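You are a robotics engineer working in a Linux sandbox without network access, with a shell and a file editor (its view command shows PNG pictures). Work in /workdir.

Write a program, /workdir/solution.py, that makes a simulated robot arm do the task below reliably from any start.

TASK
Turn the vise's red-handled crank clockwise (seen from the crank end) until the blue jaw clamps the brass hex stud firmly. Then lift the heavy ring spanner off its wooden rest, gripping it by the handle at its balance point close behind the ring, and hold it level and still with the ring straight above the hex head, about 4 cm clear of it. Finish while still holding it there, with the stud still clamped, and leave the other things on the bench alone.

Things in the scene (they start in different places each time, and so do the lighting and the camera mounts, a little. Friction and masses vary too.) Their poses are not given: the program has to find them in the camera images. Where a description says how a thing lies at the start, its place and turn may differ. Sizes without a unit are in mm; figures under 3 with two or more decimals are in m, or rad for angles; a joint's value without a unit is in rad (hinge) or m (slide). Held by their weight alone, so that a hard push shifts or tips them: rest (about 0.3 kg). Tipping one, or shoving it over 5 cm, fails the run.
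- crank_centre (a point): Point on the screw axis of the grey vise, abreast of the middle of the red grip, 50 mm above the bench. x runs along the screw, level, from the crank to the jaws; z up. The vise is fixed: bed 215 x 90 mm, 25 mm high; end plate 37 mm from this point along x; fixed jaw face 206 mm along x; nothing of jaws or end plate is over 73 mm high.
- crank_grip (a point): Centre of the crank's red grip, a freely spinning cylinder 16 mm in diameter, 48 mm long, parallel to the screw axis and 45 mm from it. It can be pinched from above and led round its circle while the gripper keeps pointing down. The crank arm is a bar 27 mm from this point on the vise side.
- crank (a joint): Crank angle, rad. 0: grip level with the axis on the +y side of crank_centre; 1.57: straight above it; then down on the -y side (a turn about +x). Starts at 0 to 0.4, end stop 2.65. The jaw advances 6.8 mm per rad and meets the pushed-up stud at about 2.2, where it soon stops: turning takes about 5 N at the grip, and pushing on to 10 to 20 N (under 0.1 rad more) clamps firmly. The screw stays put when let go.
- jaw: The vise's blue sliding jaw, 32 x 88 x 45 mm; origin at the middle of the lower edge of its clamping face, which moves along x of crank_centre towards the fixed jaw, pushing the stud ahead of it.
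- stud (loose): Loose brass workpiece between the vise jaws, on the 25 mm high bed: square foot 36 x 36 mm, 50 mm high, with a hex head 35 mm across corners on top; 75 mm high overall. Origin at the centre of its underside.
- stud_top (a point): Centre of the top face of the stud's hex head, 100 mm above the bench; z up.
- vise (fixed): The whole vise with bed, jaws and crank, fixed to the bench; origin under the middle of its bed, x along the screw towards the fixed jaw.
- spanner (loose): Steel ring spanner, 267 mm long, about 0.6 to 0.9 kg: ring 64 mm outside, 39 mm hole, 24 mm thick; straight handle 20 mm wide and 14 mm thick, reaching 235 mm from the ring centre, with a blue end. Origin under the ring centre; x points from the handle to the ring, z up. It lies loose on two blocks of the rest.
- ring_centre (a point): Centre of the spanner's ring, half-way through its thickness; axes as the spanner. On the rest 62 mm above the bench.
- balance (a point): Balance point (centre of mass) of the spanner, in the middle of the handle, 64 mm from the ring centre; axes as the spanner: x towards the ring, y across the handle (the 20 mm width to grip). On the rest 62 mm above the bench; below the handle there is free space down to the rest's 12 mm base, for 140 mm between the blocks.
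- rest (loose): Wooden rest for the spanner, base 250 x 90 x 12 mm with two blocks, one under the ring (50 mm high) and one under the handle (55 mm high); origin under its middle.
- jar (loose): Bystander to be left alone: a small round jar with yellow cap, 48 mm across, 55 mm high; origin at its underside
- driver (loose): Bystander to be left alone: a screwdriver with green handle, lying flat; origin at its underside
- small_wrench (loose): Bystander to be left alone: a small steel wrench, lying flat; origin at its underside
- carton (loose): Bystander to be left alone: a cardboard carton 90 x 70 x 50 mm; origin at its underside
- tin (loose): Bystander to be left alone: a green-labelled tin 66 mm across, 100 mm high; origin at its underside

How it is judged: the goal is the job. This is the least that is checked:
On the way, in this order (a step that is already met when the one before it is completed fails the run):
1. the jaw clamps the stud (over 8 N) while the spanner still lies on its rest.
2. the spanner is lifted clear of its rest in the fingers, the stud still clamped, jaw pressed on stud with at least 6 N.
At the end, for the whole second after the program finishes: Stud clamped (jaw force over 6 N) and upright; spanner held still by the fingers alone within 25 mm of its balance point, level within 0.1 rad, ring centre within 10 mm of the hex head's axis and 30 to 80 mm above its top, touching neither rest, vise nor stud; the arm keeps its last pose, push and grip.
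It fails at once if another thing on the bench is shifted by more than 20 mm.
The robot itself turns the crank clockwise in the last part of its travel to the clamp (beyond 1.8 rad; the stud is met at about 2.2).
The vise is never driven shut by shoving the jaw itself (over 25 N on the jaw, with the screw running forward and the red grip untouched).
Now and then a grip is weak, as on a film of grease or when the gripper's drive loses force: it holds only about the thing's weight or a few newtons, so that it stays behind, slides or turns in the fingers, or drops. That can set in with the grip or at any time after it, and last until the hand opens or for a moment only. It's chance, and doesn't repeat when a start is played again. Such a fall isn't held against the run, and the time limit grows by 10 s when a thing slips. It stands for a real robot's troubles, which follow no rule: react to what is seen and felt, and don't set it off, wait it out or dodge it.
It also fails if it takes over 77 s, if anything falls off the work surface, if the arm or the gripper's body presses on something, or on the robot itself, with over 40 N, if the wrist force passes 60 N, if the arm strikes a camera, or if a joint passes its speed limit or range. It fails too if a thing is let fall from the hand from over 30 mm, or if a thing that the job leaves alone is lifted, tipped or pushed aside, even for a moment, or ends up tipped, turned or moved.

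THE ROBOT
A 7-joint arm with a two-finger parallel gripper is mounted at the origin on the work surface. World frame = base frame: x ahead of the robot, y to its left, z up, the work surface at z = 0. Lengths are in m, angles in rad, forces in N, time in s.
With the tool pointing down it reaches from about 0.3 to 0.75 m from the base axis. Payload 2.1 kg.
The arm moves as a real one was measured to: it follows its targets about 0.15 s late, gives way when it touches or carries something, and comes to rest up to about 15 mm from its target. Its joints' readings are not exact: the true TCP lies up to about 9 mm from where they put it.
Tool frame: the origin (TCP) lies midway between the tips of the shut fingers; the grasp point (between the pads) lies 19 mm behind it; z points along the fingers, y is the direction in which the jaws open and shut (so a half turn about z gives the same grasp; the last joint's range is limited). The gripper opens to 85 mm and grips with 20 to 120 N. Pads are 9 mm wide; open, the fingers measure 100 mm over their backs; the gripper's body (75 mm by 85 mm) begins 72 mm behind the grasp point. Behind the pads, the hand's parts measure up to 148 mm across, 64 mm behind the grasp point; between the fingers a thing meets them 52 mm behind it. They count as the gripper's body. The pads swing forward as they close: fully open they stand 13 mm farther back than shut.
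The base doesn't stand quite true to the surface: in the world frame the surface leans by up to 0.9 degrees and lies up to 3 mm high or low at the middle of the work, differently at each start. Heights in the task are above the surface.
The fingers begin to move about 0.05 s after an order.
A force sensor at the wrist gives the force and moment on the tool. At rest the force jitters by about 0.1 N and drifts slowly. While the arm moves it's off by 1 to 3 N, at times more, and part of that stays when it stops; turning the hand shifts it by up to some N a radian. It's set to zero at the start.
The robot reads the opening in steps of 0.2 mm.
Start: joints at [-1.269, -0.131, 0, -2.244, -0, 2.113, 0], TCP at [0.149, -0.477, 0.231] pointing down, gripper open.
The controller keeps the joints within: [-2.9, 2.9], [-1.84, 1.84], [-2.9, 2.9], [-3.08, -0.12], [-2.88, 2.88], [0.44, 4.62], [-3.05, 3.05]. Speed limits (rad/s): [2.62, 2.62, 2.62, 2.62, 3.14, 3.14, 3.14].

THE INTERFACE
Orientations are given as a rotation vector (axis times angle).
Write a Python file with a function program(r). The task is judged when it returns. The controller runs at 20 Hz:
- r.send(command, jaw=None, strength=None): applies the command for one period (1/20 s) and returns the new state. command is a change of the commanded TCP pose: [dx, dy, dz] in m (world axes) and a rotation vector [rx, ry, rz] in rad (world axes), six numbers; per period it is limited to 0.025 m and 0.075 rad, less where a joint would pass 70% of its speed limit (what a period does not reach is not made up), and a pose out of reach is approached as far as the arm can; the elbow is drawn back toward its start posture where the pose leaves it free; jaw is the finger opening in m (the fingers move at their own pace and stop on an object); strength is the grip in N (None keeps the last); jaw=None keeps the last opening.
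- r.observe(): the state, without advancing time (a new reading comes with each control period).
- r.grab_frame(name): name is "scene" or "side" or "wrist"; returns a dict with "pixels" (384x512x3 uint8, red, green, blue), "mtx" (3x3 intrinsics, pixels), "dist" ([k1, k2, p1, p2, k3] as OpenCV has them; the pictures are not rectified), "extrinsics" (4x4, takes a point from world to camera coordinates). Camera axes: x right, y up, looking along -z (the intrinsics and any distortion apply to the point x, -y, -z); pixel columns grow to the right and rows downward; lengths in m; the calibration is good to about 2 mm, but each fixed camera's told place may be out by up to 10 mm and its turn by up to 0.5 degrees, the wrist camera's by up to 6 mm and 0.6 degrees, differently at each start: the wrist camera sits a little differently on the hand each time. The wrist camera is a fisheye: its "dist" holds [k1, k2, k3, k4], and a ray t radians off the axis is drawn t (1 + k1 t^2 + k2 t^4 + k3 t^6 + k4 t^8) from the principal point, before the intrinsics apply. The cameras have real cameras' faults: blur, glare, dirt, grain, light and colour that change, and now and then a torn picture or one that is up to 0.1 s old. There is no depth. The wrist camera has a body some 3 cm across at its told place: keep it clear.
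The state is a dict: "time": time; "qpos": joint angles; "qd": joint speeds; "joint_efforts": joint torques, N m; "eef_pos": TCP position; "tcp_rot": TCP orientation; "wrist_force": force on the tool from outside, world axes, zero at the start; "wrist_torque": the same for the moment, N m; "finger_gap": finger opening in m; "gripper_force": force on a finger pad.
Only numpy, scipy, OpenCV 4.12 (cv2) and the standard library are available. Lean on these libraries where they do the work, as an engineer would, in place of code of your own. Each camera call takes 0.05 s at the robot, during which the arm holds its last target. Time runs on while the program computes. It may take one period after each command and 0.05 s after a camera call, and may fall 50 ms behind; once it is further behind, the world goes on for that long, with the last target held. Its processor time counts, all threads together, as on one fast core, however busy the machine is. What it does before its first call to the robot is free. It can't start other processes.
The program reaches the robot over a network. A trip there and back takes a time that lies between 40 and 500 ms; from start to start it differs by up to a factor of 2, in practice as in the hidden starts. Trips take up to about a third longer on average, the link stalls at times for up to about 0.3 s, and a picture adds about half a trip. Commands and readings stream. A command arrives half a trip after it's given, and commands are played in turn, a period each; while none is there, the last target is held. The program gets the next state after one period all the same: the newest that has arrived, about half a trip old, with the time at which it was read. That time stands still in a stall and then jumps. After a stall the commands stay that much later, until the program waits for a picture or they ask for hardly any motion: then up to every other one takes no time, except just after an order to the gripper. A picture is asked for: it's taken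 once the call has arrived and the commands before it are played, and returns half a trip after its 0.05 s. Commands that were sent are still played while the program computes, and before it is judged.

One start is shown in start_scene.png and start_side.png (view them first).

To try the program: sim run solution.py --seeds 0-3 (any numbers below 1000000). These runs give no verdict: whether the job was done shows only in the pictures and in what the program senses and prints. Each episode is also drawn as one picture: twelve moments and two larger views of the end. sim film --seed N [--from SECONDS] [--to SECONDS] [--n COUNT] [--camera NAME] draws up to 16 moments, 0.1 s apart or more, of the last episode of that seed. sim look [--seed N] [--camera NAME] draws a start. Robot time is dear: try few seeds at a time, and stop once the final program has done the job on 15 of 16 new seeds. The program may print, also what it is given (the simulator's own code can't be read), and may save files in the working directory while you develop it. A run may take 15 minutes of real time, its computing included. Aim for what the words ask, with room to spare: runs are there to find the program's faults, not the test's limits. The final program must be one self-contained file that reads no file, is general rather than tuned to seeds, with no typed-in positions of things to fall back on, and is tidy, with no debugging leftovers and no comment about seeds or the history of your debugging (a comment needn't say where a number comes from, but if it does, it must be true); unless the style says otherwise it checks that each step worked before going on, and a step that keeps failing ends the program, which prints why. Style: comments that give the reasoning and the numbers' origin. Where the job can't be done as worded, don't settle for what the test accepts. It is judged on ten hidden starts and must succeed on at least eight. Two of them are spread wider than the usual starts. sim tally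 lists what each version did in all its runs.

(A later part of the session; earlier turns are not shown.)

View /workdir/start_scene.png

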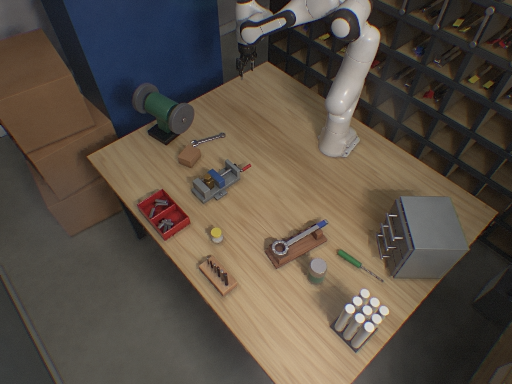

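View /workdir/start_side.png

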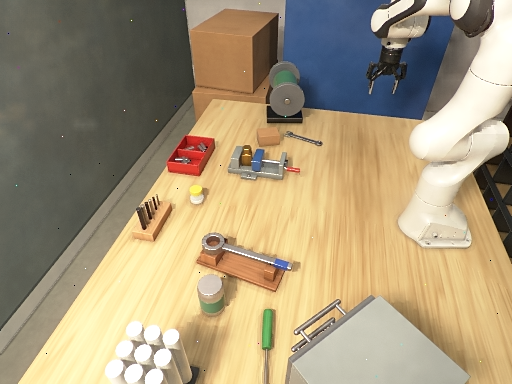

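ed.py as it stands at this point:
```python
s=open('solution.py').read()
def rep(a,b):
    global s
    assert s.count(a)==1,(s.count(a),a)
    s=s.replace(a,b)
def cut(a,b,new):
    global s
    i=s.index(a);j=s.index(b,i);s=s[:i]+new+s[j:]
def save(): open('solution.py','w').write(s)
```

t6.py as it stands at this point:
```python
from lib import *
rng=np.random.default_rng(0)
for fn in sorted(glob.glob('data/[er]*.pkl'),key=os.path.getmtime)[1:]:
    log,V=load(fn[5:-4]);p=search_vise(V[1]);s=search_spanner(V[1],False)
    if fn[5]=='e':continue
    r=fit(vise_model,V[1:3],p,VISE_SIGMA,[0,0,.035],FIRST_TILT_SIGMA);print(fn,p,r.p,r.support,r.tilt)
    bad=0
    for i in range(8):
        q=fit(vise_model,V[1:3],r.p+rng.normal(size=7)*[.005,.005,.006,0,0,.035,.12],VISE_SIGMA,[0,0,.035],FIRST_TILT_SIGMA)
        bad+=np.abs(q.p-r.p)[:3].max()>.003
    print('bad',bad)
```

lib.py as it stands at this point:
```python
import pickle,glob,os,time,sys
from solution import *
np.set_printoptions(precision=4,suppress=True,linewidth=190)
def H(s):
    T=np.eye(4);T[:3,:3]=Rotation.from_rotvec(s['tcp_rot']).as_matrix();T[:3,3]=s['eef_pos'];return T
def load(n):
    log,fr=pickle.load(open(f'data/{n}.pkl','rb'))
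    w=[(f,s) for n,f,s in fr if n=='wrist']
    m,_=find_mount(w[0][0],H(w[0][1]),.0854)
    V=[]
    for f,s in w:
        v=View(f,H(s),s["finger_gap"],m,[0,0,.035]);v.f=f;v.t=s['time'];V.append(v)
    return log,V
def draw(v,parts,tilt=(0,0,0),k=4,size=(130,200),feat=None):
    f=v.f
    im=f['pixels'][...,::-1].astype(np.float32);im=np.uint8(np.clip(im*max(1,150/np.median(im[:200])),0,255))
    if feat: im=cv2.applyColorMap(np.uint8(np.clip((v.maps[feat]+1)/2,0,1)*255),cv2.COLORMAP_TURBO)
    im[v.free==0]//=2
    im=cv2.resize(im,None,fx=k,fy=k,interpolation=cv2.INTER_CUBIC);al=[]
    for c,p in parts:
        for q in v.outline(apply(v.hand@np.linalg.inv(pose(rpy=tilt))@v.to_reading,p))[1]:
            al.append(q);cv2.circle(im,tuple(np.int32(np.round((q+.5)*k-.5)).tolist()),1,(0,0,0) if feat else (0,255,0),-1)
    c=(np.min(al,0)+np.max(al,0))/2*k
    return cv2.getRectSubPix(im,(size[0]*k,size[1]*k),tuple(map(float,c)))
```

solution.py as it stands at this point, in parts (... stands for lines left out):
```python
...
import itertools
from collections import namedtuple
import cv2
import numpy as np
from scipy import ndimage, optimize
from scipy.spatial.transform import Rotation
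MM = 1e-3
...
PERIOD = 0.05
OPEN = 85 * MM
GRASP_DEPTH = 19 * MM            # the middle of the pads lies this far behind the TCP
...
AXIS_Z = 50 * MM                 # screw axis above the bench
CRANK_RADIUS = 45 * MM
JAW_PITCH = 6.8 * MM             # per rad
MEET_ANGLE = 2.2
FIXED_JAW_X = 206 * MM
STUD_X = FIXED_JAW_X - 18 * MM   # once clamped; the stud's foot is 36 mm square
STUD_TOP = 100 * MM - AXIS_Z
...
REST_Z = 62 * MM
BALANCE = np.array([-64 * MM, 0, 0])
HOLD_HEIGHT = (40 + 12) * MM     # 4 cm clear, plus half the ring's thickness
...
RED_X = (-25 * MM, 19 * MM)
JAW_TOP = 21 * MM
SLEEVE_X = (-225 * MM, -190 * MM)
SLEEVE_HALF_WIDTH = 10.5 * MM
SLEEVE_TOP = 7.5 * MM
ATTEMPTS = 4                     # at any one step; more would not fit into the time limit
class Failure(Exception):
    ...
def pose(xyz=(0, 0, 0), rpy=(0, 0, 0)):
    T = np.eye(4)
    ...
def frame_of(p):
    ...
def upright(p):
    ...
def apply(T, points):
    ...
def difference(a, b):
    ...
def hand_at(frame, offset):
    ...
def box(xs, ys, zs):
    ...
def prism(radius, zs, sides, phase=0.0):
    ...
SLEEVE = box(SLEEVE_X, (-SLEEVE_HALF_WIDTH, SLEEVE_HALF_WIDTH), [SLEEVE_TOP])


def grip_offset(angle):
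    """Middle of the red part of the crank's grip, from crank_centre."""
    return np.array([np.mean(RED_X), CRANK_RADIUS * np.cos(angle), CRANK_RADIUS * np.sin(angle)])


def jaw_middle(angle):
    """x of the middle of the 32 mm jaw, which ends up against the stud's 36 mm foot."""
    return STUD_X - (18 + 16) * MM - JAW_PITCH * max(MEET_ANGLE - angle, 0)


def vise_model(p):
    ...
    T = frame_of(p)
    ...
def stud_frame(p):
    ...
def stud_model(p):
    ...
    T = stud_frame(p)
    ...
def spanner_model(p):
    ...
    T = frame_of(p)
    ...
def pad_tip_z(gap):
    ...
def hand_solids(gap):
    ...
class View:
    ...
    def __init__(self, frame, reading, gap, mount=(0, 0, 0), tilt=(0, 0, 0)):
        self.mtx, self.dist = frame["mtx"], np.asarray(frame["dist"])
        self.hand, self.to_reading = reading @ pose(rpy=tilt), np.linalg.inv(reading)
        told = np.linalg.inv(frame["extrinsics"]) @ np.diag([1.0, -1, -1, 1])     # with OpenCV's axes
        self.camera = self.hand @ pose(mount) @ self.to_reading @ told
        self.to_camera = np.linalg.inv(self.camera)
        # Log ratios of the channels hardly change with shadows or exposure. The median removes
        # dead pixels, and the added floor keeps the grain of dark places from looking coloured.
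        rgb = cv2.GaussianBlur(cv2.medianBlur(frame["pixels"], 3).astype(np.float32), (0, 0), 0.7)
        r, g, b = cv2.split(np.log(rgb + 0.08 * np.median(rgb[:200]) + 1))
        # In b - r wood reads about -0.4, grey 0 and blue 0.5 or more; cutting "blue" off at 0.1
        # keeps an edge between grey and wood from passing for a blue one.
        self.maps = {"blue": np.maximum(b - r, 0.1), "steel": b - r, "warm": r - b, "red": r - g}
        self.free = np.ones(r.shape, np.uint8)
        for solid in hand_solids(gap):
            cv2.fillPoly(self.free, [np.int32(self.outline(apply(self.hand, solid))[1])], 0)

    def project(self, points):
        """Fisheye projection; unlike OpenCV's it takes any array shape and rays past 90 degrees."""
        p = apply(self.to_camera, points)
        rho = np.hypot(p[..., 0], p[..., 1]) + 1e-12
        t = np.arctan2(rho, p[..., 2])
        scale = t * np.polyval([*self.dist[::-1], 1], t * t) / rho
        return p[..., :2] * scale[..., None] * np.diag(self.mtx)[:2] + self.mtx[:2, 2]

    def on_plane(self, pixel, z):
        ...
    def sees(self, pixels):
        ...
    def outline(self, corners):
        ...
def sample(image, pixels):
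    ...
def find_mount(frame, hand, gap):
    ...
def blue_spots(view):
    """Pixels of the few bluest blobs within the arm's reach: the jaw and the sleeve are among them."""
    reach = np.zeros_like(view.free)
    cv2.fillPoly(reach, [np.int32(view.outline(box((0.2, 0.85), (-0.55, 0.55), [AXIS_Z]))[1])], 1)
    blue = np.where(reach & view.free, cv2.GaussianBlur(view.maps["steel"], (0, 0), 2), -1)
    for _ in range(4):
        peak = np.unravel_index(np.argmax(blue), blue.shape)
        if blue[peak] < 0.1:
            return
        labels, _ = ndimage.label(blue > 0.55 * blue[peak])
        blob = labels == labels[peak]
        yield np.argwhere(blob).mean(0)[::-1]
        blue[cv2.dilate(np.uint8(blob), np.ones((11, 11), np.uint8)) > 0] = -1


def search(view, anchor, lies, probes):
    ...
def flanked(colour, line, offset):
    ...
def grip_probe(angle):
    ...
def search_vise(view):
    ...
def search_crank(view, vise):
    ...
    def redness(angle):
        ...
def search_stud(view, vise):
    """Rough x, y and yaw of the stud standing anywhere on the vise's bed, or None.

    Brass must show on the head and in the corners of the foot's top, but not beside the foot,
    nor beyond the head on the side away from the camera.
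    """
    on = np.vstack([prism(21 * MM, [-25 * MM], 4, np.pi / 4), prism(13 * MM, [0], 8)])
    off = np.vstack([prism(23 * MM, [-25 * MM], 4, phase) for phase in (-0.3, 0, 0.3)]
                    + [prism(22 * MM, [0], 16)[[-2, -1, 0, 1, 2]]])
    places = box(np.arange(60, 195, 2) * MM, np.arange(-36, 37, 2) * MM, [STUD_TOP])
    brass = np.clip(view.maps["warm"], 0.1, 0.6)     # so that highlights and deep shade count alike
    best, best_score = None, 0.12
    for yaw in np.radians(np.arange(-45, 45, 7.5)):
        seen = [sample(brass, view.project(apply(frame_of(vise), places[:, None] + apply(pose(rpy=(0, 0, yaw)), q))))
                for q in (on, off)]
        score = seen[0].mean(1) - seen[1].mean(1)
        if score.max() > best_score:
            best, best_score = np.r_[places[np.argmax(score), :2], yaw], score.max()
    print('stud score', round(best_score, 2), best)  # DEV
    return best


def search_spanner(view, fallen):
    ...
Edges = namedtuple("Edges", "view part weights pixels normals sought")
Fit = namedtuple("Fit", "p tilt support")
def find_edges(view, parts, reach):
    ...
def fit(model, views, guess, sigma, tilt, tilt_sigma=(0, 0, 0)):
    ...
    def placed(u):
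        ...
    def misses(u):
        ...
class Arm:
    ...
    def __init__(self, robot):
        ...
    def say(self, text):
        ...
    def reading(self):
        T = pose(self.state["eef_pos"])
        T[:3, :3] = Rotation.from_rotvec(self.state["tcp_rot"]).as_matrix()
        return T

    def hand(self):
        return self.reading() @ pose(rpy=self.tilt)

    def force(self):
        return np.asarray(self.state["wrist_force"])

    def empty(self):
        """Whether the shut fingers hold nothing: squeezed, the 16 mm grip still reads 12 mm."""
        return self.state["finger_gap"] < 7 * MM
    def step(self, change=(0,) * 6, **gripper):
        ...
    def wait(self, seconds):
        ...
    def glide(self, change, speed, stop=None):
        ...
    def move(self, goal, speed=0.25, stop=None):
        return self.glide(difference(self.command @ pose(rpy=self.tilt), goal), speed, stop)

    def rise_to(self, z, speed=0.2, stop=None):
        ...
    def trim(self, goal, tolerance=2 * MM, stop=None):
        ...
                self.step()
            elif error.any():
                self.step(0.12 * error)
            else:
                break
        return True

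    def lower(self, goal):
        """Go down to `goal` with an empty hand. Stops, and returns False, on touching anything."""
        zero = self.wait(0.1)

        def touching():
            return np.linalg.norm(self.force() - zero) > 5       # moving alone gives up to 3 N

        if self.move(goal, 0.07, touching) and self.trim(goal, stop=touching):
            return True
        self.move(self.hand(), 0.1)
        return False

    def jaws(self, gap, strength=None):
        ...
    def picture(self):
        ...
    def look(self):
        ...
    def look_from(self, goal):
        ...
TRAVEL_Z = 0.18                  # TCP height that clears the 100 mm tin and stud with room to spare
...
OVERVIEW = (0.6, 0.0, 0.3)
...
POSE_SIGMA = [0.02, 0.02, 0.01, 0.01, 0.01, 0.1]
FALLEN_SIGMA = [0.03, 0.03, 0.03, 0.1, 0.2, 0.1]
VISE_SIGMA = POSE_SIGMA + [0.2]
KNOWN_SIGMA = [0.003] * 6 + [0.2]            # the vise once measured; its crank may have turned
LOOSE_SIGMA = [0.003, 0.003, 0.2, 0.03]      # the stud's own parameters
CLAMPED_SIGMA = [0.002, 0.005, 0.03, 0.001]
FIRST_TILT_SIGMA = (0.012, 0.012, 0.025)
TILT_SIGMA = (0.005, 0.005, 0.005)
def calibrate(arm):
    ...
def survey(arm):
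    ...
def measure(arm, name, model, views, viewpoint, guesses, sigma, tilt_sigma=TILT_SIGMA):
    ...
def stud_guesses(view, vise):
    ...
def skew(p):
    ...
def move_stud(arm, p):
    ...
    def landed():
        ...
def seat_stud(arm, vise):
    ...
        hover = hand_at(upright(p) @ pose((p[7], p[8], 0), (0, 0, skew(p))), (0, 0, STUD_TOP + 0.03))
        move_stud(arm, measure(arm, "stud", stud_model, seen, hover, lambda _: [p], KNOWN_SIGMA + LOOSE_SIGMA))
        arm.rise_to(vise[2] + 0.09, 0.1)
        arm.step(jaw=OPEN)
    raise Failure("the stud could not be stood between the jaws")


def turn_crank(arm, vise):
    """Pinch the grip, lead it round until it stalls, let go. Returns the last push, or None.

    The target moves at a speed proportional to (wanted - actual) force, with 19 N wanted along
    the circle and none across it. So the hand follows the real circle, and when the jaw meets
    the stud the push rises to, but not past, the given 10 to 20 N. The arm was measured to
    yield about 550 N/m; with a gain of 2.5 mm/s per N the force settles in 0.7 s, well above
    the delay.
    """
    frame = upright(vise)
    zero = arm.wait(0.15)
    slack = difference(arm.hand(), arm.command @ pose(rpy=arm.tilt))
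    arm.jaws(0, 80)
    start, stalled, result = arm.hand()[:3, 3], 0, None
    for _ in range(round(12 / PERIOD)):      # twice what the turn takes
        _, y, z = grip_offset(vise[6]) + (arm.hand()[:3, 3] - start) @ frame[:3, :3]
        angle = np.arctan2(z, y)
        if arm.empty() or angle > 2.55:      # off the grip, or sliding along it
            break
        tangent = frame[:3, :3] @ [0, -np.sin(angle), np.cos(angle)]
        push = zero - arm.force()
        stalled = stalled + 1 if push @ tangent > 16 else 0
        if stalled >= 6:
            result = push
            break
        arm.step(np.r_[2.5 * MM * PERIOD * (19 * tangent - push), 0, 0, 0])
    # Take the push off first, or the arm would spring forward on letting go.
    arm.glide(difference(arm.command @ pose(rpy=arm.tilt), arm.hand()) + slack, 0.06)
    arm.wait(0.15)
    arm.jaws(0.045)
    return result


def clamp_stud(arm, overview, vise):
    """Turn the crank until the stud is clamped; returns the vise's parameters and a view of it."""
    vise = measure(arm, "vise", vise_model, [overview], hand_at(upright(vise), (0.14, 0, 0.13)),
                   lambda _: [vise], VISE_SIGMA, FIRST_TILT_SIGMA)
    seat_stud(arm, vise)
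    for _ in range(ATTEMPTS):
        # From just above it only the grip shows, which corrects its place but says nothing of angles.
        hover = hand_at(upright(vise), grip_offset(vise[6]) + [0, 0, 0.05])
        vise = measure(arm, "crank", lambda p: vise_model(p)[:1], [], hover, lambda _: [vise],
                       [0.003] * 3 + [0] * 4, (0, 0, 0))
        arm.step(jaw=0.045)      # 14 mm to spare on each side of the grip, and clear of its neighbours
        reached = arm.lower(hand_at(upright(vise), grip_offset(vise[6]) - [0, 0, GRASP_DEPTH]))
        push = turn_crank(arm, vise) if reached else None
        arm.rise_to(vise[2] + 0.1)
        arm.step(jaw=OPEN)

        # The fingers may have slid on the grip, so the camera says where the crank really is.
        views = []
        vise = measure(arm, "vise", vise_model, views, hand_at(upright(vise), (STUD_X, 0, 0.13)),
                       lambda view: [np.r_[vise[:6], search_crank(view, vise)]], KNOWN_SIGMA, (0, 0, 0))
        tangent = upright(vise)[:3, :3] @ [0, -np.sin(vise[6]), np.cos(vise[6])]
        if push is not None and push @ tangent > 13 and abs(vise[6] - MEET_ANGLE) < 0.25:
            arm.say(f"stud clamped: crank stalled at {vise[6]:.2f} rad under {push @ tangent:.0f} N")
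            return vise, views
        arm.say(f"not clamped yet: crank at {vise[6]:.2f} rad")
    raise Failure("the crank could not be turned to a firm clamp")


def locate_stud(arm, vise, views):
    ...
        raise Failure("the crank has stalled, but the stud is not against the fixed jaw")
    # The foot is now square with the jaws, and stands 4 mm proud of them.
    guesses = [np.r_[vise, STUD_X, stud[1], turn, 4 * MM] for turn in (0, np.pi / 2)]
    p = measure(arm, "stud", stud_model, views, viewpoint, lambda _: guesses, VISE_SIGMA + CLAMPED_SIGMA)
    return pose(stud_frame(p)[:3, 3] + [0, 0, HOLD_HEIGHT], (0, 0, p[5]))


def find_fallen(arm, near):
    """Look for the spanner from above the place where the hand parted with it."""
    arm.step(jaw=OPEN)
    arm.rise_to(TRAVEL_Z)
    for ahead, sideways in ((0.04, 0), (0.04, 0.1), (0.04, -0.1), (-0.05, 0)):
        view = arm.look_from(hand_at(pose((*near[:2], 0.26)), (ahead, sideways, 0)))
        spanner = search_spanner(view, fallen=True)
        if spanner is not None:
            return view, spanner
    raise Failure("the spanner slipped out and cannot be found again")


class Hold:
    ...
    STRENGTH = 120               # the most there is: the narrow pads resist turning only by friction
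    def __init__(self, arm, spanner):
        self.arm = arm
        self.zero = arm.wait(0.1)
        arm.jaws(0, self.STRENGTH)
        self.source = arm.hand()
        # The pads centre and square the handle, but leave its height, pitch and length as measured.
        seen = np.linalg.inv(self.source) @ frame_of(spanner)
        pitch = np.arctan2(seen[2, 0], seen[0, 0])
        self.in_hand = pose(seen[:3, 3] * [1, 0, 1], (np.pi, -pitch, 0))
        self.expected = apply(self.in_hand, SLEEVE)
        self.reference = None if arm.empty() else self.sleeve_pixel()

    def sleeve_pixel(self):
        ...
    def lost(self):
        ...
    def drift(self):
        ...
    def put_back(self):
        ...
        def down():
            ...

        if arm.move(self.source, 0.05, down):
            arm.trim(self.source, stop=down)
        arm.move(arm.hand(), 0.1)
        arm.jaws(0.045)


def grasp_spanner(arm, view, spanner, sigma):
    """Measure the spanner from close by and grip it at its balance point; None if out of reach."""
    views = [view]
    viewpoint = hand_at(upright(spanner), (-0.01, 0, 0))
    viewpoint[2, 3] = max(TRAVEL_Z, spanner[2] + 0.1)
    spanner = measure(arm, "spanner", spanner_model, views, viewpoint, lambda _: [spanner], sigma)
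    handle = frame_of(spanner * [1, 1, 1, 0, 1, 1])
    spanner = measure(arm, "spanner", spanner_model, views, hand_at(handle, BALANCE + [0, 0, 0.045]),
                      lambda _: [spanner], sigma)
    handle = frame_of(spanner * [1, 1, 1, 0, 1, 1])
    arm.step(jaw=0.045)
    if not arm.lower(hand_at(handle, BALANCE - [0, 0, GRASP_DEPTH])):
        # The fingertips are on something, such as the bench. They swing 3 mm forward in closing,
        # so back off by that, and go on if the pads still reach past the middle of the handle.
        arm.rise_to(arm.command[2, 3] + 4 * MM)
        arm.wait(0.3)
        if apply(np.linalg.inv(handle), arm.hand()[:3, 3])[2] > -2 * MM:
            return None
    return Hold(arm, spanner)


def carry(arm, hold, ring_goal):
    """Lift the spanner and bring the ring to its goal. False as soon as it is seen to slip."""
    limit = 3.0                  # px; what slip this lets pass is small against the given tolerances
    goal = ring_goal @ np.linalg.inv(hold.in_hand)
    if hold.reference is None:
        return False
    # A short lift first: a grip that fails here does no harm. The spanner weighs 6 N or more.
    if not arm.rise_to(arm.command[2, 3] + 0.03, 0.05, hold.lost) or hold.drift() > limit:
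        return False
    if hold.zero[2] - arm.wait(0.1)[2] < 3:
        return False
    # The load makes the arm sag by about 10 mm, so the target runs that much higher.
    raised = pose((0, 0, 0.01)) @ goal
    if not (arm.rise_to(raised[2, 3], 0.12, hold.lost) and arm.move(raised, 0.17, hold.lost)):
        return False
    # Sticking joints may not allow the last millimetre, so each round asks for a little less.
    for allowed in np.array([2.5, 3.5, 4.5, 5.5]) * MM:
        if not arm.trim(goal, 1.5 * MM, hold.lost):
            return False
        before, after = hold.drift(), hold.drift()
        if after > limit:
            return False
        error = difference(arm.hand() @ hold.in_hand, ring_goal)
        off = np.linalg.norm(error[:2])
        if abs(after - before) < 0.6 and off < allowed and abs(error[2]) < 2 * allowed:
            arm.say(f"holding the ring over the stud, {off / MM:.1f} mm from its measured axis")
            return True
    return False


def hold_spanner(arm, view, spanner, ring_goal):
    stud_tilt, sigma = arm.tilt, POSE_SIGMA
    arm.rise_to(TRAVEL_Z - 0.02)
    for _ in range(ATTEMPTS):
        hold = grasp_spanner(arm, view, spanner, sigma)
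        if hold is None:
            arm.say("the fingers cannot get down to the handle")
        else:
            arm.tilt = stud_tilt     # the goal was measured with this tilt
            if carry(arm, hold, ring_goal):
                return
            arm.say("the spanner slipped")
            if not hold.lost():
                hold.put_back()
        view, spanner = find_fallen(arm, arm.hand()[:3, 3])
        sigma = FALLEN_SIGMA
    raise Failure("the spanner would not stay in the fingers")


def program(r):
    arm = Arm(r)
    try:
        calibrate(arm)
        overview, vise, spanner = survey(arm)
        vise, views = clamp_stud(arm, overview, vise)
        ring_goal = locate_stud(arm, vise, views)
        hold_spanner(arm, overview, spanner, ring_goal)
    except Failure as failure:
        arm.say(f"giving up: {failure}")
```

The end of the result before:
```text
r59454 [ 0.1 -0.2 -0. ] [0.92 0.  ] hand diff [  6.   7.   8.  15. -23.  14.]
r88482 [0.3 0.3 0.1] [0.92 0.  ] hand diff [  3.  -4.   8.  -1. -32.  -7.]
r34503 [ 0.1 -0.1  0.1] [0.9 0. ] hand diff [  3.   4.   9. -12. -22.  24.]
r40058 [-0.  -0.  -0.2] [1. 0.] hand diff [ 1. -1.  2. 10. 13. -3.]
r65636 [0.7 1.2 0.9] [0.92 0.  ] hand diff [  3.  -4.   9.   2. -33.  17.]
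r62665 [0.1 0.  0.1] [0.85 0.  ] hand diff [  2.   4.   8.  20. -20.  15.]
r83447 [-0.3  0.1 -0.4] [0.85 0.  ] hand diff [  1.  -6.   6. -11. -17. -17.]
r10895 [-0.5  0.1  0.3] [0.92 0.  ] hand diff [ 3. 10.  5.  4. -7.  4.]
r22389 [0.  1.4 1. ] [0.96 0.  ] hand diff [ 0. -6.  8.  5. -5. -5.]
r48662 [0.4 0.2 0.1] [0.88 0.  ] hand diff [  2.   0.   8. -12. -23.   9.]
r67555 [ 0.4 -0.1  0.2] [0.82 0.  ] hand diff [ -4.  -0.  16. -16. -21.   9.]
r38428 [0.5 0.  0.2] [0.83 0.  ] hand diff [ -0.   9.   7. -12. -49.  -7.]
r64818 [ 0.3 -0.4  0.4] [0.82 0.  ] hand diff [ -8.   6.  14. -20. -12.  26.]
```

```bash
cd /workdir; python3 - <<'E'
from ed import *
cut("def turn_crank(","def clamp_stud",'''def turn_crank(arm, vise):
    """Pinch the grip, lead it round until it stalls, let go. Returns the last push, or None.

    The target moves at a speed proportional to (wanted - actual) force, with 18 N wanted along
    the circle and none across it. So the hand follows the real circle, and when the jaw meets
    the stud the push rises to the upper part of the given 10 to 20 N. The gain of 2.5 mm/s per N
    suits the arm, which was measured to yield some 550 N/m. The force lags the target by up to
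    0.5 s, so the hand slows to 10 mm/s before the stud is met, or the push would overshoot.
    """
    gain = 2.5 * MM
    frame = upright(vise)
    zero = arm.wait(0.15)
    slack = difference(arm.hand(), arm.target())
    arm.jaws(0, 80)
    start, firm, result = arm.hand()[:3, 3], [], None
    for _ in range(round(14 / PERIOD)):      # twice what the turn takes
        _, y, z = grip_offset(vise[6]) + (arm.hand()[:3, 3] - start) @ frame[:3, :3]
        angle = np.arctan2(z, y)
        if arm.empty() or angle > 2.55:      # off the grip, or sliding along it
            break
        tangent = crank_tangent(vise, angle)
        push = zero - arm.force()
        along = push @ tangent
        firm = firm + [angle] if along > 15 else []
        if len(firm) >= 8 and angle - firm[-8] < 0.02:           # pushing hard, and going nowhere
            result = push
            break
        speed = min(gain * (18 - along), np.interp(angle, (1.4, 1.8), (30 * MM, 10 * MM)))
        velocity = speed * tangent - gain * (push - along * tangent)
        arm.step(np.r_[velocity * PERIOD, 0, 0, 0])
    # Take the push off first, or the arm would spring forward on letting go.
    arm.glide(difference(arm.target(), arm.hand()) + slack, 0.06)
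    arm.wait(0.15)
    arm.jaws(0.045)
    return result


''')
rep("def jaw_middle(",'''def crank_tangent(vise, angle):
    """The way the grip moves when turned clockwise, in world axes."""
    return upright(vise)[:3, :3] @ [0, -np.sin(angle), np.cos(angle)]


def jaw_middle(''')
cut("        tangent = upright(vise)[:3, :3] @ [0, -np.sin(vise[6])","        arm.say(f\"not clamped",'''        along = 0 if push is None else push @ crank_tangent(vise, vise[6])
        # Stalled much earlier the stud is askew; much later, the crank is on its 2.65 end stop.
        if along > 12 and MEET_ANGLE - 0.15 < vise[6] < MEET_ANGLE + 0.3:
            arm.say(f"stud clamped: crank stalled at {vise[6]:.2f} rad under {along:.0f} N")
            return vise, views
''')
rep("    def force(self):","    def target(self):\n        return self.command @ pose(rpy=self.tilt)\n\n    def force(self):")
rep("difference(self.command @ pose(rpy=self.tilt), goal)","difference(self.target(), goal)")
rep("def lower(self, goal):","def lower(self, goal, speed=0.07):")
rep("self.move(goal, 0.07, touching)","self.move(goal, speed, touching)")
cut("def grasp_spanner(","def carry(",'''def grasp_spanner(arm, view, spanner, fallen):
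    """Measure the spanner from close by and grip it at its balance point."""
    views, sigma = [view], FALLEN_SIGMA if fallen else POSE_SIGMA

    def at_balance(height):      # the hand follows the handle's pitch; the pads will undo any roll
        return hand_at(pose(spanner[:3], (0, *spanner[4:])), BALANCE + [0, 0, height])

    over_ring = hand_at(upright(spanner), (-0.01, 0, max(TRAVEL_Z - spanner[2], 0.1)))
    spanner = measure(arm, "spanner", spanner_model, views, over_ring, lambda _: [spanner], sigma)
    spanner = measure(arm, "spanner", spanner_model, views, at_balance(0.045), lambda _: [spanner], sigma)
    arm.step(jaw=0.045)
    # Only on the rest is there sure to be room under the handle; elsewhere feel the way down.
    if not arm.lower(at_balance(-GRASP_DEPTH), 0.025 if fallen else 0.07):
        # The fingertips are on something, such as the bench. They swing 3 mm forward in closing,
        # so back off by that, and go on if the pads still reach past the middle of the handle.
        arm.rise_to(arm.target()[2, 3] + 4 * MM)
        arm.wait(0.3)
        if arm.hand()[2, 3] > at_balance(-2 * MM)[2, 3]:
            raise Failure("the fingers cannot get down to the spanner's handle")
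    return Hold(arm, spanner)


''')
cut("def hold_spanner(","def program(",'''def hold_spanner(arm, view, spanner, ring_goal):
    """Fetch the spanner and hold it at its goal, gripping it afresh whenever it slips."""
    stud_tilt, level = arm.tilt, None
    arm.rise_to(TRAVEL_Z - 0.02)
    for attempt in range(ATTEMPTS):
        if attempt:
            view, spanner = find_again(arm)
        try:
            hold = grasp_spanner(arm, view, spanner, fallen=attempt > 0)
        except Failure as failure:
            arm.say(str(failure))
            continue
        if level is None:        # it lay level on its rest, whatever pitch the readings make of that
            level = pose(rpy=(0, hold.pitch, 0))
        arm.tilt = stud_tilt     # the goal was measured with this tilt
        if carry(arm, hold, ring_goal @ level):
            return
        arm.say("the spanner has slipped")
        if not hold.lost():
            hold.put_back()
    raise Failure("the spanner could not be gripped and kept in the fingers")


''')
rep('''def find_fallen(arm, near):
    """Look for the spanner from above the place where the hand parted with it."""
''','''def find_again(arm):
    """Look for the spanner from above the place where the hand parted with it."""
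    near = arm.hand()[:3, 3]
''')
rep("        self.source = arm.hand()\n","        self.source, self.pitch = arm.hand(), spanner[4]\n")
rep("and abs(error[2]) < 2 * allowed:","and abs(error[2]) < 2 * allowed and tipped < 0.04:")
rep("off = np.linalg.norm(error[:2])","off, tipped = np.linalg.norm(error[:2]), np.linalg.norm(error[3:5])")
save()
E
for s in $(seq 100 163); do f=$(sim look --seed $s --camera wrist | awk '{print $2}'); mv $f pics/w_$s.png; done; python3 -c "
import cv2,numpy as np
ims=[]
for s in range(100,164):
    i=cv2.resize(cv2.imread(f'pics/w_{s}.png'),None,fx=.5,fy=.5,interpolation=cv2.INTER_NEAREST);cv2.putText(i,str(s),(5,20),0,.6,(0,255,0),2);ims.append(i)
cv2.imwrite('m.png',np.vstack([np.hstack(ims[i:i+8]) for i in range(0,64,8)]))"
```

View /workdir/m.png

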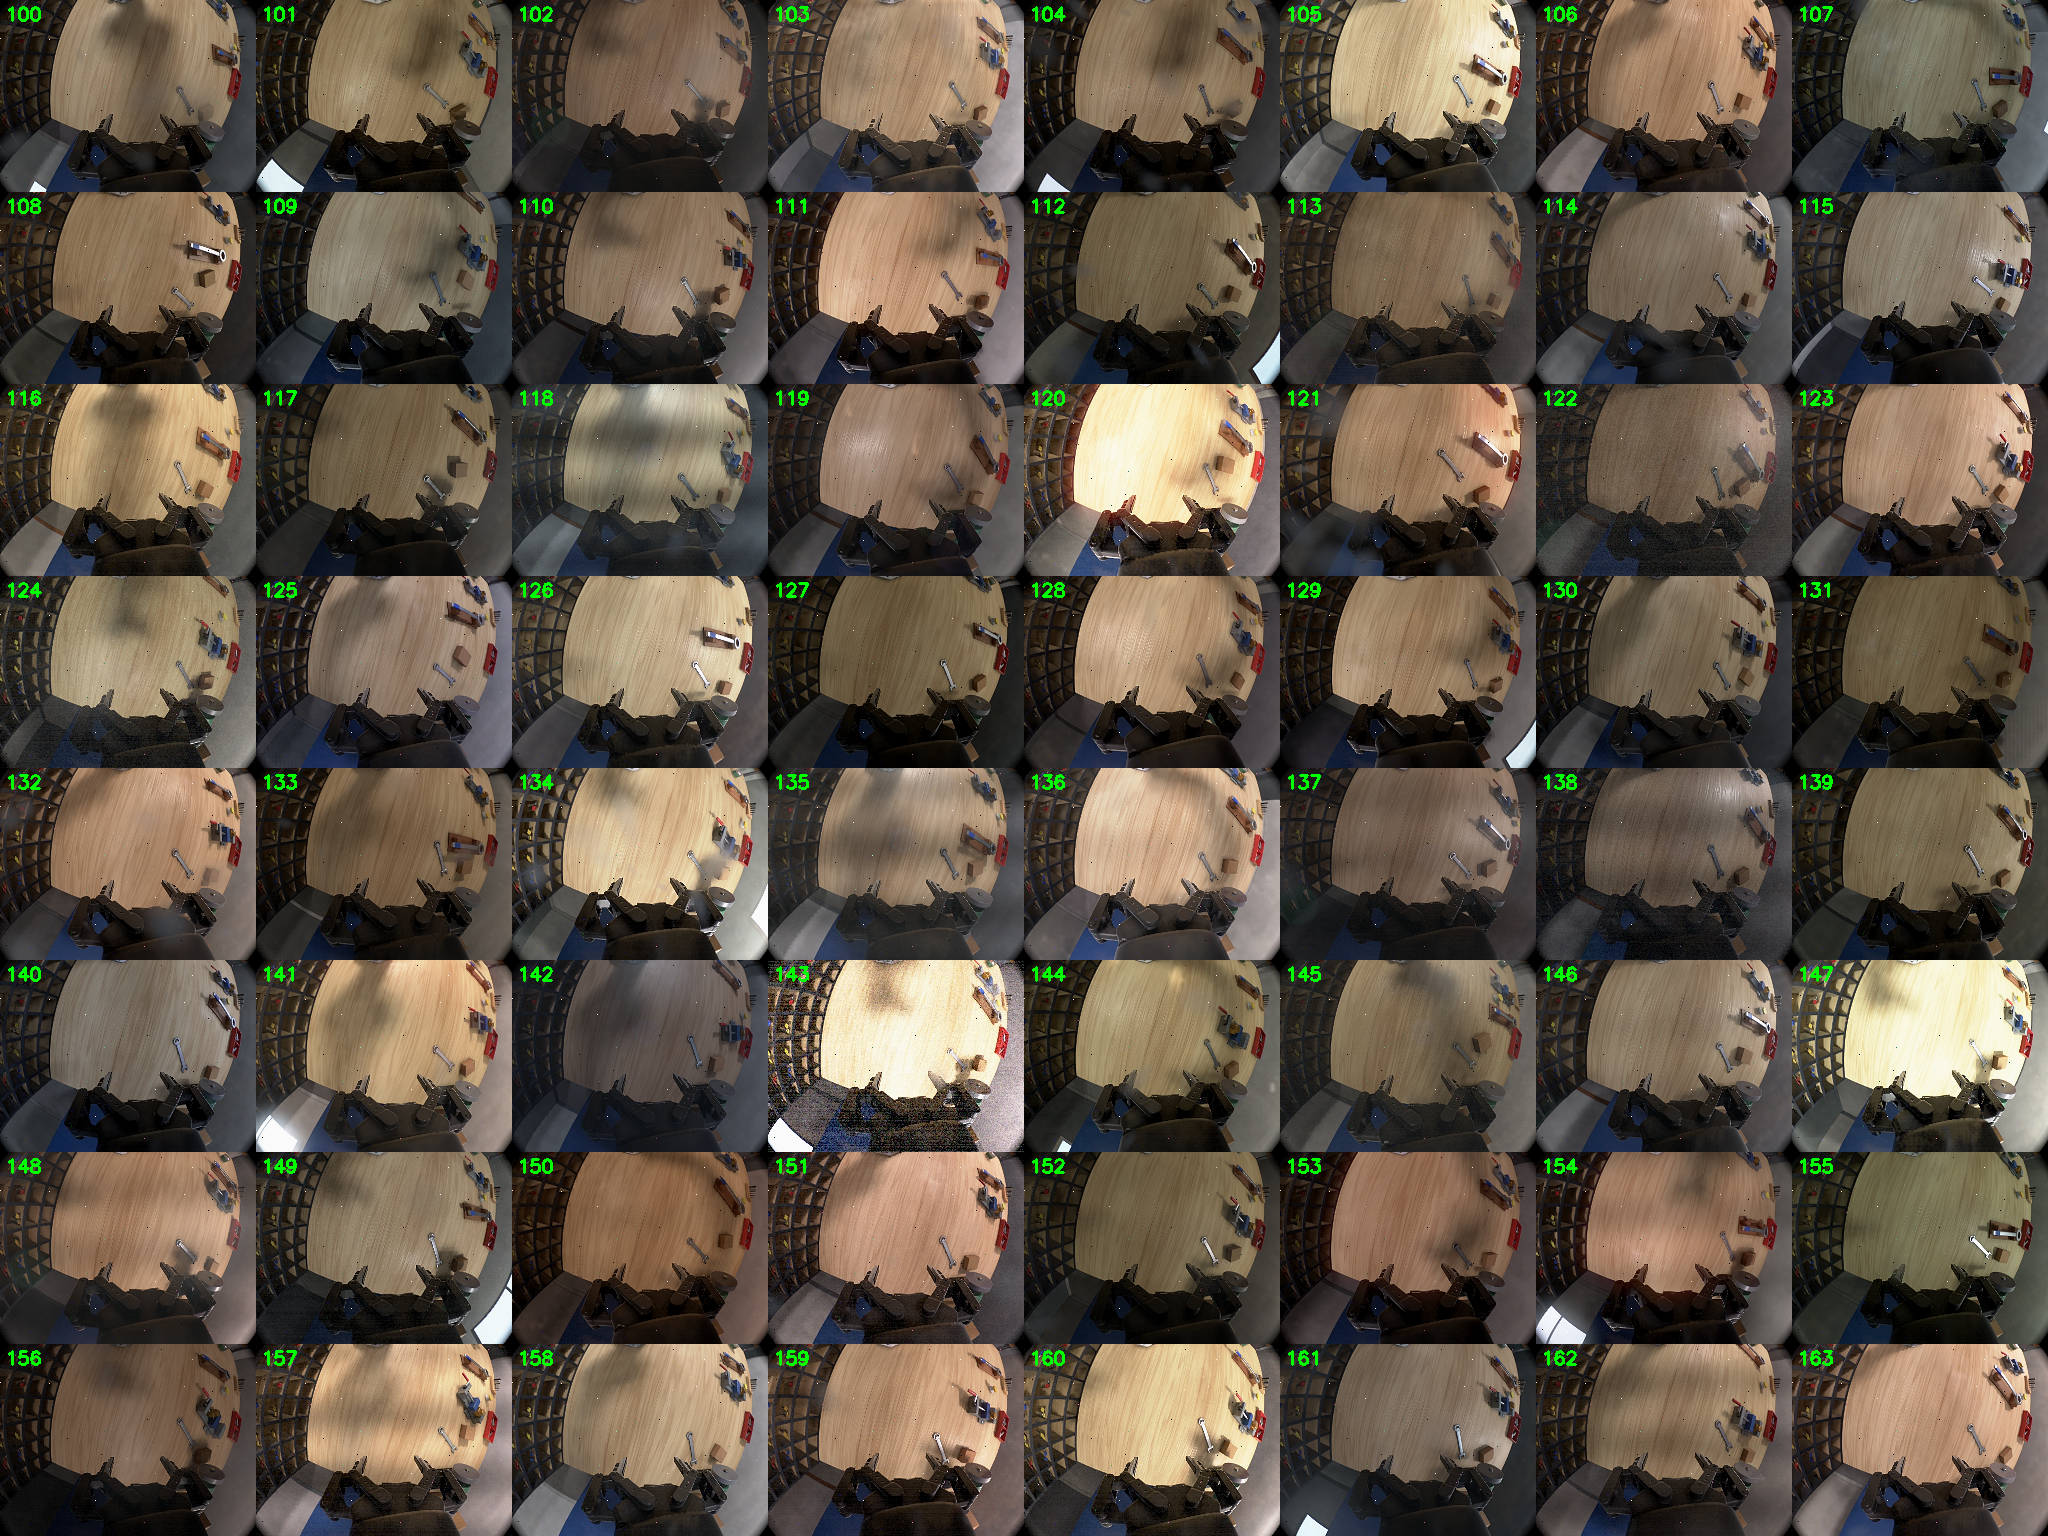

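```bash
cd /workdir; python3 - <<'E'
from ed import *
cut("        # Log ratios of the channels","    def project(",'''        self.free = np.ones(frame["pixels"].shape[:2], np.uint8)
        for solid in hand_solids(gap):
            cv2.fillPoly(self.free, [np.int32(self.outline(apply(self.hand, solid))[1])], 0)
        work_area = self.outline(box((0.2, 0.85), (-0.55, 0.55), [AXIS_Z]))[1]
        bench = (cv2.fillPoly(np.zeros_like(self.free), [np.int32(work_area)], 1) & self.free) > 0

        # Log ratios of the channels hardly change with shadows or exposure. The median removes
        # dead pixels, and the added floor keeps the grain of dark places from looking coloured.
        rgb = cv2.GaussianBlur(cv2.medianBlur(frame["pixels"], 3).astype(np.float32), (0, 0), 0.7)
        r, g, b = cv2.split(np.log(rgb + 0.08 * np.median(rgb[bench]) + 1))
        # Taken against the wood, to undo the light's colour, brass reads about -0.4, grey 0.4 and
        # blue 1. "Blue" is cut off just above grey, lower in a hazy picture, so that an edge
        # between grey and wood does not pass for a blue one.
        cool = b - r - np.median((b - r)[bench])
        self.blueness = np.where(bench, cv2.GaussianBlur(cool, (0, 0), 2), 0)
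        blue = np.maximum(cool, min(0.5, 0.45 * self.blueness.max()))
        self.maps = {"blue": blue, "steel": cool, "warm": -cool, "red": r - g}

''')
cut("    reach = np.zeros_like(view.free)","        blob = labels",'''    blue = view.blueness.copy()
    for _ in range(4):
        peak = np.unravel_index(np.argmax(blue), blue.shape)
        if blue[peak] < 0.25:
            return
        labels, _ = ndimage.label(blue > 0.72 * blue[peak])
''')
rep("np.uint8)) > 0] = -1","np.uint8)) > 0] = 0")
rep("blobs within the arm's reach","blobs on the bench")
rep('np.clip(view.maps["warm"], 0.1, 0.6)     #','np.clip(view.maps["warm"], -0.3, 0.2)    #')
save()
E
python3 t6.py | grep score | awk '{printf "%s ",$3}'; echo; cat > t10.py <<'E'
from lib import *
log,V=load('r64818');v=V[0];r=np.linalg.inv(v.to_reading);o=[]
for s in range(100,164):
    f=dict(v.f,pixels=cv2.imread(f'pics/w_{s}.png')[...,::-1].copy());m,sc=find_mount(f,r,.0854);o.append([s,*(m*1000),sc])
o=np.array(o);print(o.mean(0),o.std(0),o.min(0),o.max(0),sep='\n');print(o[np.argsort(o[:,4])[:6]])
E
python3 t10.py; cat solution.py rec.py > dev.py; for s in 143 122 150 142 147 118; do sim run dev.py --seeds $s-$s | grep -v "drawn\|printed\|^1 run"; done
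```

```text
0.82 0.86 0.93 0.89 0.78 0.69 0.92 0.82 0.77 0.61 0.71 0.7 0.84 0.6 0.83 0.87 0.78 0.68 0.78 0.7 0.92 0.78 0.73 0.67 0.75 0.54 0.79 0.67 0.77 0.67 0.74 0.8 0.84 0.81 0.54 0.82 0.92 0.73 0.77 0.85 0.85 0.5 
[131.5     -1.1406   0.5     -1.6133   0.6725]
[18.473   2.6409  2.5449  2.9451  0.0707]
[100.      -7.      -6.75    -7.5      0.4978]
[163.       4.25     5.75     4.       0.7671]
[[144.       0.      -1.25    -6.5      0.4978]
 [102.       1.5     -0.25    -5.75     0.5336]
 [124.      -4.25     1.      -2.75     0.5405]
 [145.      -4.       1.5      3.75     0.5427]
 [148.       2.5     -0.25     0.25     0.5542]
 [110.      -4.25     0.5      2.       0.5592]]
seed 143: ran (55.0 s, 1.93 s of it while the program computed)
  peaks (forces smoothed over 0.04 s; joint_speed as a share of its limit): {'wrist_N': 16.47, 'joint_speed': 0.44}
    vise score 0.7
    spanner score 0.77
      7.0 s  vise [ 459  177   45   -2    0 -193  250] [0.95 0.94] [12. -3. 30.]
    stud score 0.44 [ 0.09       -0.008      -0.13089969]
      8.8 s  stud [ 459  177   45   -2   -1 -193  299   90   -8 -160   17] [1.   1.   0.79 1.  ] [12. -3. 30.]
      8.8 s  the stud is not ready between the jaws: moving it there
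     11.0 s  stud [ 459  178   49   -2   -1 -193  189   91   -9 -133   12] [0.86 0.96 0.9  0.65] [14.  1. 32.]
    stud score 0.37 [ 0.178 -0.002  0.   ]
     22.9 s  stud [ 459  178   46   -2    0 -194  223  180   -2 1550   15] [1.   0.98 1.   1.  ] [14.  1. 32.]
     24.7 s  crank [ 462  178   48   -2    0 -193  250] [0.89] [14.  1. 32.]
     38.1 s  vise [ 458  177   49   -2    0 -193 2280] [1.   0.98] [14.  1. 32.]
     38.1 s  stud clamped: crank stalled at 2.28 rad under 16 N
    stud score 0.37 [ 0.19  -0.002  0.   ]
     39.5 s  stud [ 459  179   50   -4   -6 -202 2311  189   -2 1563    4] [0.92 0.96 1.   1.  ] [16.  2. 35.]
     42.1 s  spanner [ 681  -88   61    1   -8 -262] [0.95 0.97 0.97 0.94] [19. -5. 38.]
     43.6 s  spanner [ 681  -88   63    3  -14 -261] [0.97 0.95 1.   0.97] [19. -8. 38.]
     46.9 s  sleeve [277.8  60.3] [ 0.5 -0.1 -1.2] [0.95] F [-0.7  0.5  1.6] 118
     48.1 s  sleeve [277.7  60.4] [ 0.6 -0.1 -1.1] [0.95] F [-0.1  0.3 -7.9] 118
     52.8 s  sleeve [277.7  60.6] [ 0.6 -0.2 -0.8] [0.93] F [ 0.1  0.3 -8.1] 118
     53.2 s  sleeve [277.6  60.7] [ 0.9 -0.1 -1.2] [0.84] F [ 0.1  0.3 -8.2] 118
     53.2 s  holding the ring over the stud, 2.3 mm from its measured axis
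    saved r31711
seed 122: ran (48.73 s, 1.46 s of it while the program computed)
  peaks (forces smoothed over 0.04 s; joint_speed as a share of its limit): {'wrist_N': 17.29, 'joint_speed': 0.39}
    vise score 0.44
    spanner score 0.73
      7.3 s  vise [ 458  202   46   -2    1 -425  242] [0.95 0.72] [10. -1. 22.]
    stud score 0.37 [ 0.188 -0.01   0.   ]
      9.1 s  stud [ 458  202   47   -2    1 -426  263  188  -10   51   38] [0.97 0.96 1.   0.9 ] [10. -1. 22.]
     11.1 s  crank [ 460  202   47   -2    1 -425  242] [0.95] [10. -1. 22.]
     24.8 s  vise [ 456  202   48   -2    1 -425 2260] [1.   0.89] [10. -1. 22.]
     24.8 s  stud clamped: crank stalled at 2.26 rad under 17 N
    stud score 0.39 [ 0.19 -0.01  0.  ]
     26.3 s  stud [ 457  202   49   -3   -4 -422 2253  189  -11    7    4] [0.91 0.82 0.95 0.92] [13. -1. 25.]
     30.5 s  spanner [ 656 -315   68   -2  -14 -329] [0.88 0.96 0.98 0.79] [10. -6. 30.]
     32.9 s  spanner [ 657 -315   69   -6  -23 -331] [0.89 0.97 0.99 0.83] [11. -3. 33.]
     36.4 s  sleeve [276.5  62.2] [ 1.1  0.8 -0.3] [0.75] F [-0.   0.6  1.1] 119
     37.6 s  sleeve [276.4  62.1] [ 1.7  1.1 -1.5] [0.86] F [ 0.1  0.4 -7.1] 118
     44.4 s  sleeve [276.2  62.8] [ 1.7  1.  -0.6] [0.73] F [ 0.1  0.6 -6.6] 118
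     44.9 s  sleeve [276.2  62.7] [ 1.9  1.1 -1.1] [0.75] F [-0.   0.5 -6.7] 118
     46.3 s  sleeve [276.2  62.7] [ 1.8  1.1 -1. ] [0.75] F [-0.   0.3 -7. ] 118
     46.8 s  sleeve [276.3  62.7] [ 2.   1.1 -1.1] [0.75] F [ 0.1  0.4 -7. ] 118
     46.8 s  holding the ring over the stud, 2.6 mm from its measured axis
    saved r54042
seed 150: ran (48.67 s, 1.48 s of it while the program computed)
  peaks (forces smoothed over 0.04 s; joint_speed as a share of its limit): {'wrist_N': 16.84, 'joint_speed': 0.43}
    vise score 0.88
    spanner score 0.93
      7.3 s  vise [407 233  45  -1   1 106 219] [0.92 0.9 ] [11. -1. 37.]
    stud score 0.37 [0.178 0.002 0.   ]
      9.1 s  stud [407 232  46  -1   1 106 201 183   3  35  23] [1.   0.89 1.   1.  ] [11. -1. 37.]
     11.1 s  crank [411 234  46  -1   1 106 219] [0.92] [11. -1. 37.]
     23.9 s  vise [ 405  232   47   -1    2  105 2244] [0.94 0.98] [11. -1. 37.]
     23.9 s  stud clamped: crank stalled at 2.24 rad under 16 N
    stud score 0.42 [0.19  0.002 0.   ]
     25.3 s  stud [ 406  233   49   -4   -2  107 2243  188    2   13    4] [0.92 0.81 0.93 1.  ] [14.  1. 39.]
     29.2 s  spanner [ 648 -109   67    0  -11 -282] [1.   0.99 0.97 1.  ] [14. -1. 38.]
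     31.5 s  spanner [ 648 -109   68   -1  -20 -282] [0.95 0.98 0.92 1.  ] [13.  0. 39.]
     35.6 s  sleeve [278.9  58.8] [ 1.1 -1.4 -0.3] [0.95] F [-1.8  0.7  3.1] 119
     36.8 s  sleeve [278.6  58.9] [ 1.4 -1.2 -0.5] [0.95] F [-0.4  0.3 -8.7] 118
     42.2 s  sleeve [278.8  59.2] [ 1.4 -1.4 -0.5] [0.86] F [-0.4  0.1 -8.3] 118
     43.7 s  sleeve [278.8  59.2] [ 1.4 -1.3 -0.5] [0.89] F [-0.2 -0.2 -8.3] 118
     46.2 s  sleeve [278.8  59.2] [ 1.5 -1.3 -0.5] [0.89] F [-0.4  0.  -8.6] 118
     46.7 s  sleeve [278.8  59.2] [ 1.5 -1.3 -0.5] [0.89] F [-0.4 -0.2 -8.7] 118
     46.7 s  holding the ring over the stud, 1.0 mm from its measured axis
    saved r77664
seed 142: ran (45.45 s, 1.48 s of it while the program computed)
  peaks (forces smoothed over 0.04 s; joint_speed as a share of its limit): {'wrist_N': 19.17, 'joint_speed': 0.38}
    vise score 0.86
    spanner score 0.39
      6.3 s  vise [ 500 -276   45    0   -1  407  116] [0.95 0.94] [ 19. -11.  40.]
    stud score 0.37 [0.184 0.002 0.   ]
      8.2 s  stud [ 501 -276   44    0   -1  407  131  185    2  -14   32] [1.   0.98 1.   1.  ] [ 19. -11.  40.]
     10.1 s  crank [ 505 -276   46    0   -1  407  116] [0.92] [ 19. -11.  40.]
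     23.8 s  vise [ 500 -276   47   -1   -1  408 2248] [0.94 1.  ] [ 19. -11.  40.]
     23.8 s  stud clamped: crank stalled at 2.25 rad under 18 N
    stud score 0.42 [0.19  0.002 0.   ]
     25.3 s  stud [ 501 -278   48   -1   -8  421 2234  189    2    3    4] [0.91 0.96 0.93 1.  ] [15. -7. 34.]
     29.1 s  spanner [ 639  170   65    3   -3 -140] [1.   0.98 1.   0.94] [25. -8. 31.]
     31.5 s  spanner [ 639  170   67    7   -3 -138] [0.93 0.98 0.99 0.97] [28. -9. 29.]
     34.8 s  sleeve [281.1  61.6] [ 1.  -1.5 -0.9] [0.82] F [-0.8 -0.7  1.4] 120
     36.0 s  sleeve [281.   61.7] [ 1.  -1.5 -0.7] [0.86] F [-0.4 -0.5 -6.7] 119
     41.4 s  sleeve [281.4  61.8] [ 1.  -1.6 -0.9] [0.82] F [-0.6 -0.7 -7.1] 119
     41.9 s  sleeve [281.4  61.8] [ 1.  -1.6 -0.9] [0.82] F [-0.5 -0.6 -6.8] 119
     43.1 s  sleeve [281.4  61.7] [ 1.1 -1.6 -1. ] [0.82] F [-0.6 -0.4 -6.9] 119
     43.6 s  sleeve [281.4  61.8] [ 1.1 -1.8 -0.8] [0.84] F [-0.8 -0.6 -6.8] 119
     43.6 s  holding the ring over the stud, 1.8 mm from its measured axis
    saved r57575
seed 147: ran (44.35 s, 1.46 s of it while the program computed)
  peaks (forces smoothed over 0.04 s; joint_speed as a share of its limit): {'wrist_N': 17.81, 'joint_speed': 0.46}
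    vise score 0.69
    spanner score 0.69
      6.2 s  vise [ 510 -135   46    2    3  -62  477] [0.9  0.97] [22. -9. 41.]
    stud score 0.39 [0.18  0.002 0.   ]
      8.0 s  stud [ 510 -135   47    2    2  -61  450  183    2  -74   18] [1.   0.98 0.95 1.  ] [22. -9. 41.]
      9.9 s  crank [ 514 -136   47    2    3  -62  477] [0.95] [22. -9. 41.]
     23.2 s  vise [ 509 -135   50    2    2  -61 2286] [1.   0.98] [22. -9. 41.]
     23.2 s  stud clamped: crank stalled at 2.29 rad under 18 N
    stud score 0.43 [0.19  0.002 0.   ]
     24.7 s  stud [ 510 -137   52    1  -10  -54 2281  188    3   -3    3] [0.91 0.95 0.98 1.  ] [20. -6. 36.]
     28.4 s  spanner [736 226  67   1 -11  98] [0.92 0.99 0.98 0.98] [ 22. -10.  31.]
     29.8 s  spanner [736 226  68   3 -17  96] [0.96 0.98 0.99 1.  ] [ 23. -12.  30.]
     33.6 s  sleeve [276.6  60.2] [0.9 0.8 0.1] [0.84] F [-0.9 -0.4  1.2] 119
     34.7 s  sleeve [276.7  60.3] [ 1.2  0.7 -0.3] [0.82] F [-0.1  0.2 -8.3] 118
     39.5 s  sleeve [276.7  60.2] [ 1.6  1.1 -1.4] [0.82] F [ 0.1  0.1 -8.7] 118
     40.7 s  sleeve [276.8  60.2] [ 1.6  0.9 -1.5] [0.84] F [ 0.1 -0.2 -9. ] 118
     42.1 s  sleeve [276.7  60.2] [ 1.6  0.8 -1.5] [0.84] F [ 0.2  0.  -8.6] 118
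     42.5 s  sleeve [276.7  60.2] [ 1.6  0.8 -1.5] [0.84] F [ 0.2 -0.1 -8.6] 118
     42.5 s  holding the ring over the stud, 0.5 mm from its measured axis
    saved r98663
seed 118: ran (46.52 s, 1.41 s of it while the program computed)
  peaks (forces smoothed over 0.04 s; joint_speed as a share of its limit): {'wrist_N': 17.78, 'joint_speed': 0.5}
    vise score 0.8
    spanner score 0.61
      6.4 s  vise [ 512 -178   43    2    1 -504  350] [0.98 0.87] [14.  3. 35.]
    stud score 0.37 [ 0.186 -0.012  0.   ]
      7.2 s  stud [ 511 -178   44    2    1 -504  279  188  -11   40   38] [0.91 0.91 1.   1.  ] [14.  3. 35.]
      9.2 s  crank [ 513 -180   43    2    1 -504  350] [0.92] [14.  3. 35.]
     22.3 s  vise [ 510 -177   47    2    1 -504 2281] [1. 1.] [14.  3. 35.]
     22.3 s  stud clamped: crank stalled at 2.28 rad under 17 N
    stud score 0.41 [ 0.19 -0.01  0.  ]
     23.9 s  stud [ 509 -179   47    1   -8 -493 2254  189  -11    5    4] [0.92 0.98 0.95 1.  ] [11.  4. 31.]
     27.9 s  spanner [752 216  66   2 -11 306] [1.   0.98 0.98 0.97] [14. -7. 16.]
     30.1 s  spanner [750 216  68   3 -13 310] [0.96 0.97 0.99 0.98] [ 14. -11.  12.]
     33.8 s  sleeve [272.2  58.6] [ 1.   1.1 -0.9] [0.86] F [-0.9 -0.1  1.1] 119
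     34.9 s  sleeve [272.7  58.9] [ 1.1  0.6 -0.3] [0.77] F [-0.2 -0.1 -8.1] 118
     41.8 s  sleeve [272.8  59.2] [1.1 0.5 0.1] [0.75] F [ 0.2  0.2 -8.2] 118
     42.2 s  sleeve [272.8  59.2] [ 1.1  0.5 -0. ] [0.73] F [ 0.1  0.2 -8.1] 118
     44.2 s  sleeve [272.8  59.2] [ 1.1  0.4 -0. ] [0.75] F [ 0.  -0.4 -8.3] 118
     44.7 s  sleeve [272.8  59.2] [ 1.2  0.6 -0.3] [0.75] F [ 0.  -0.4 -8.3] 118
     44.7 s  holding the ring over the stud, 0.6 mm from its measured axis
    saved r93004
```

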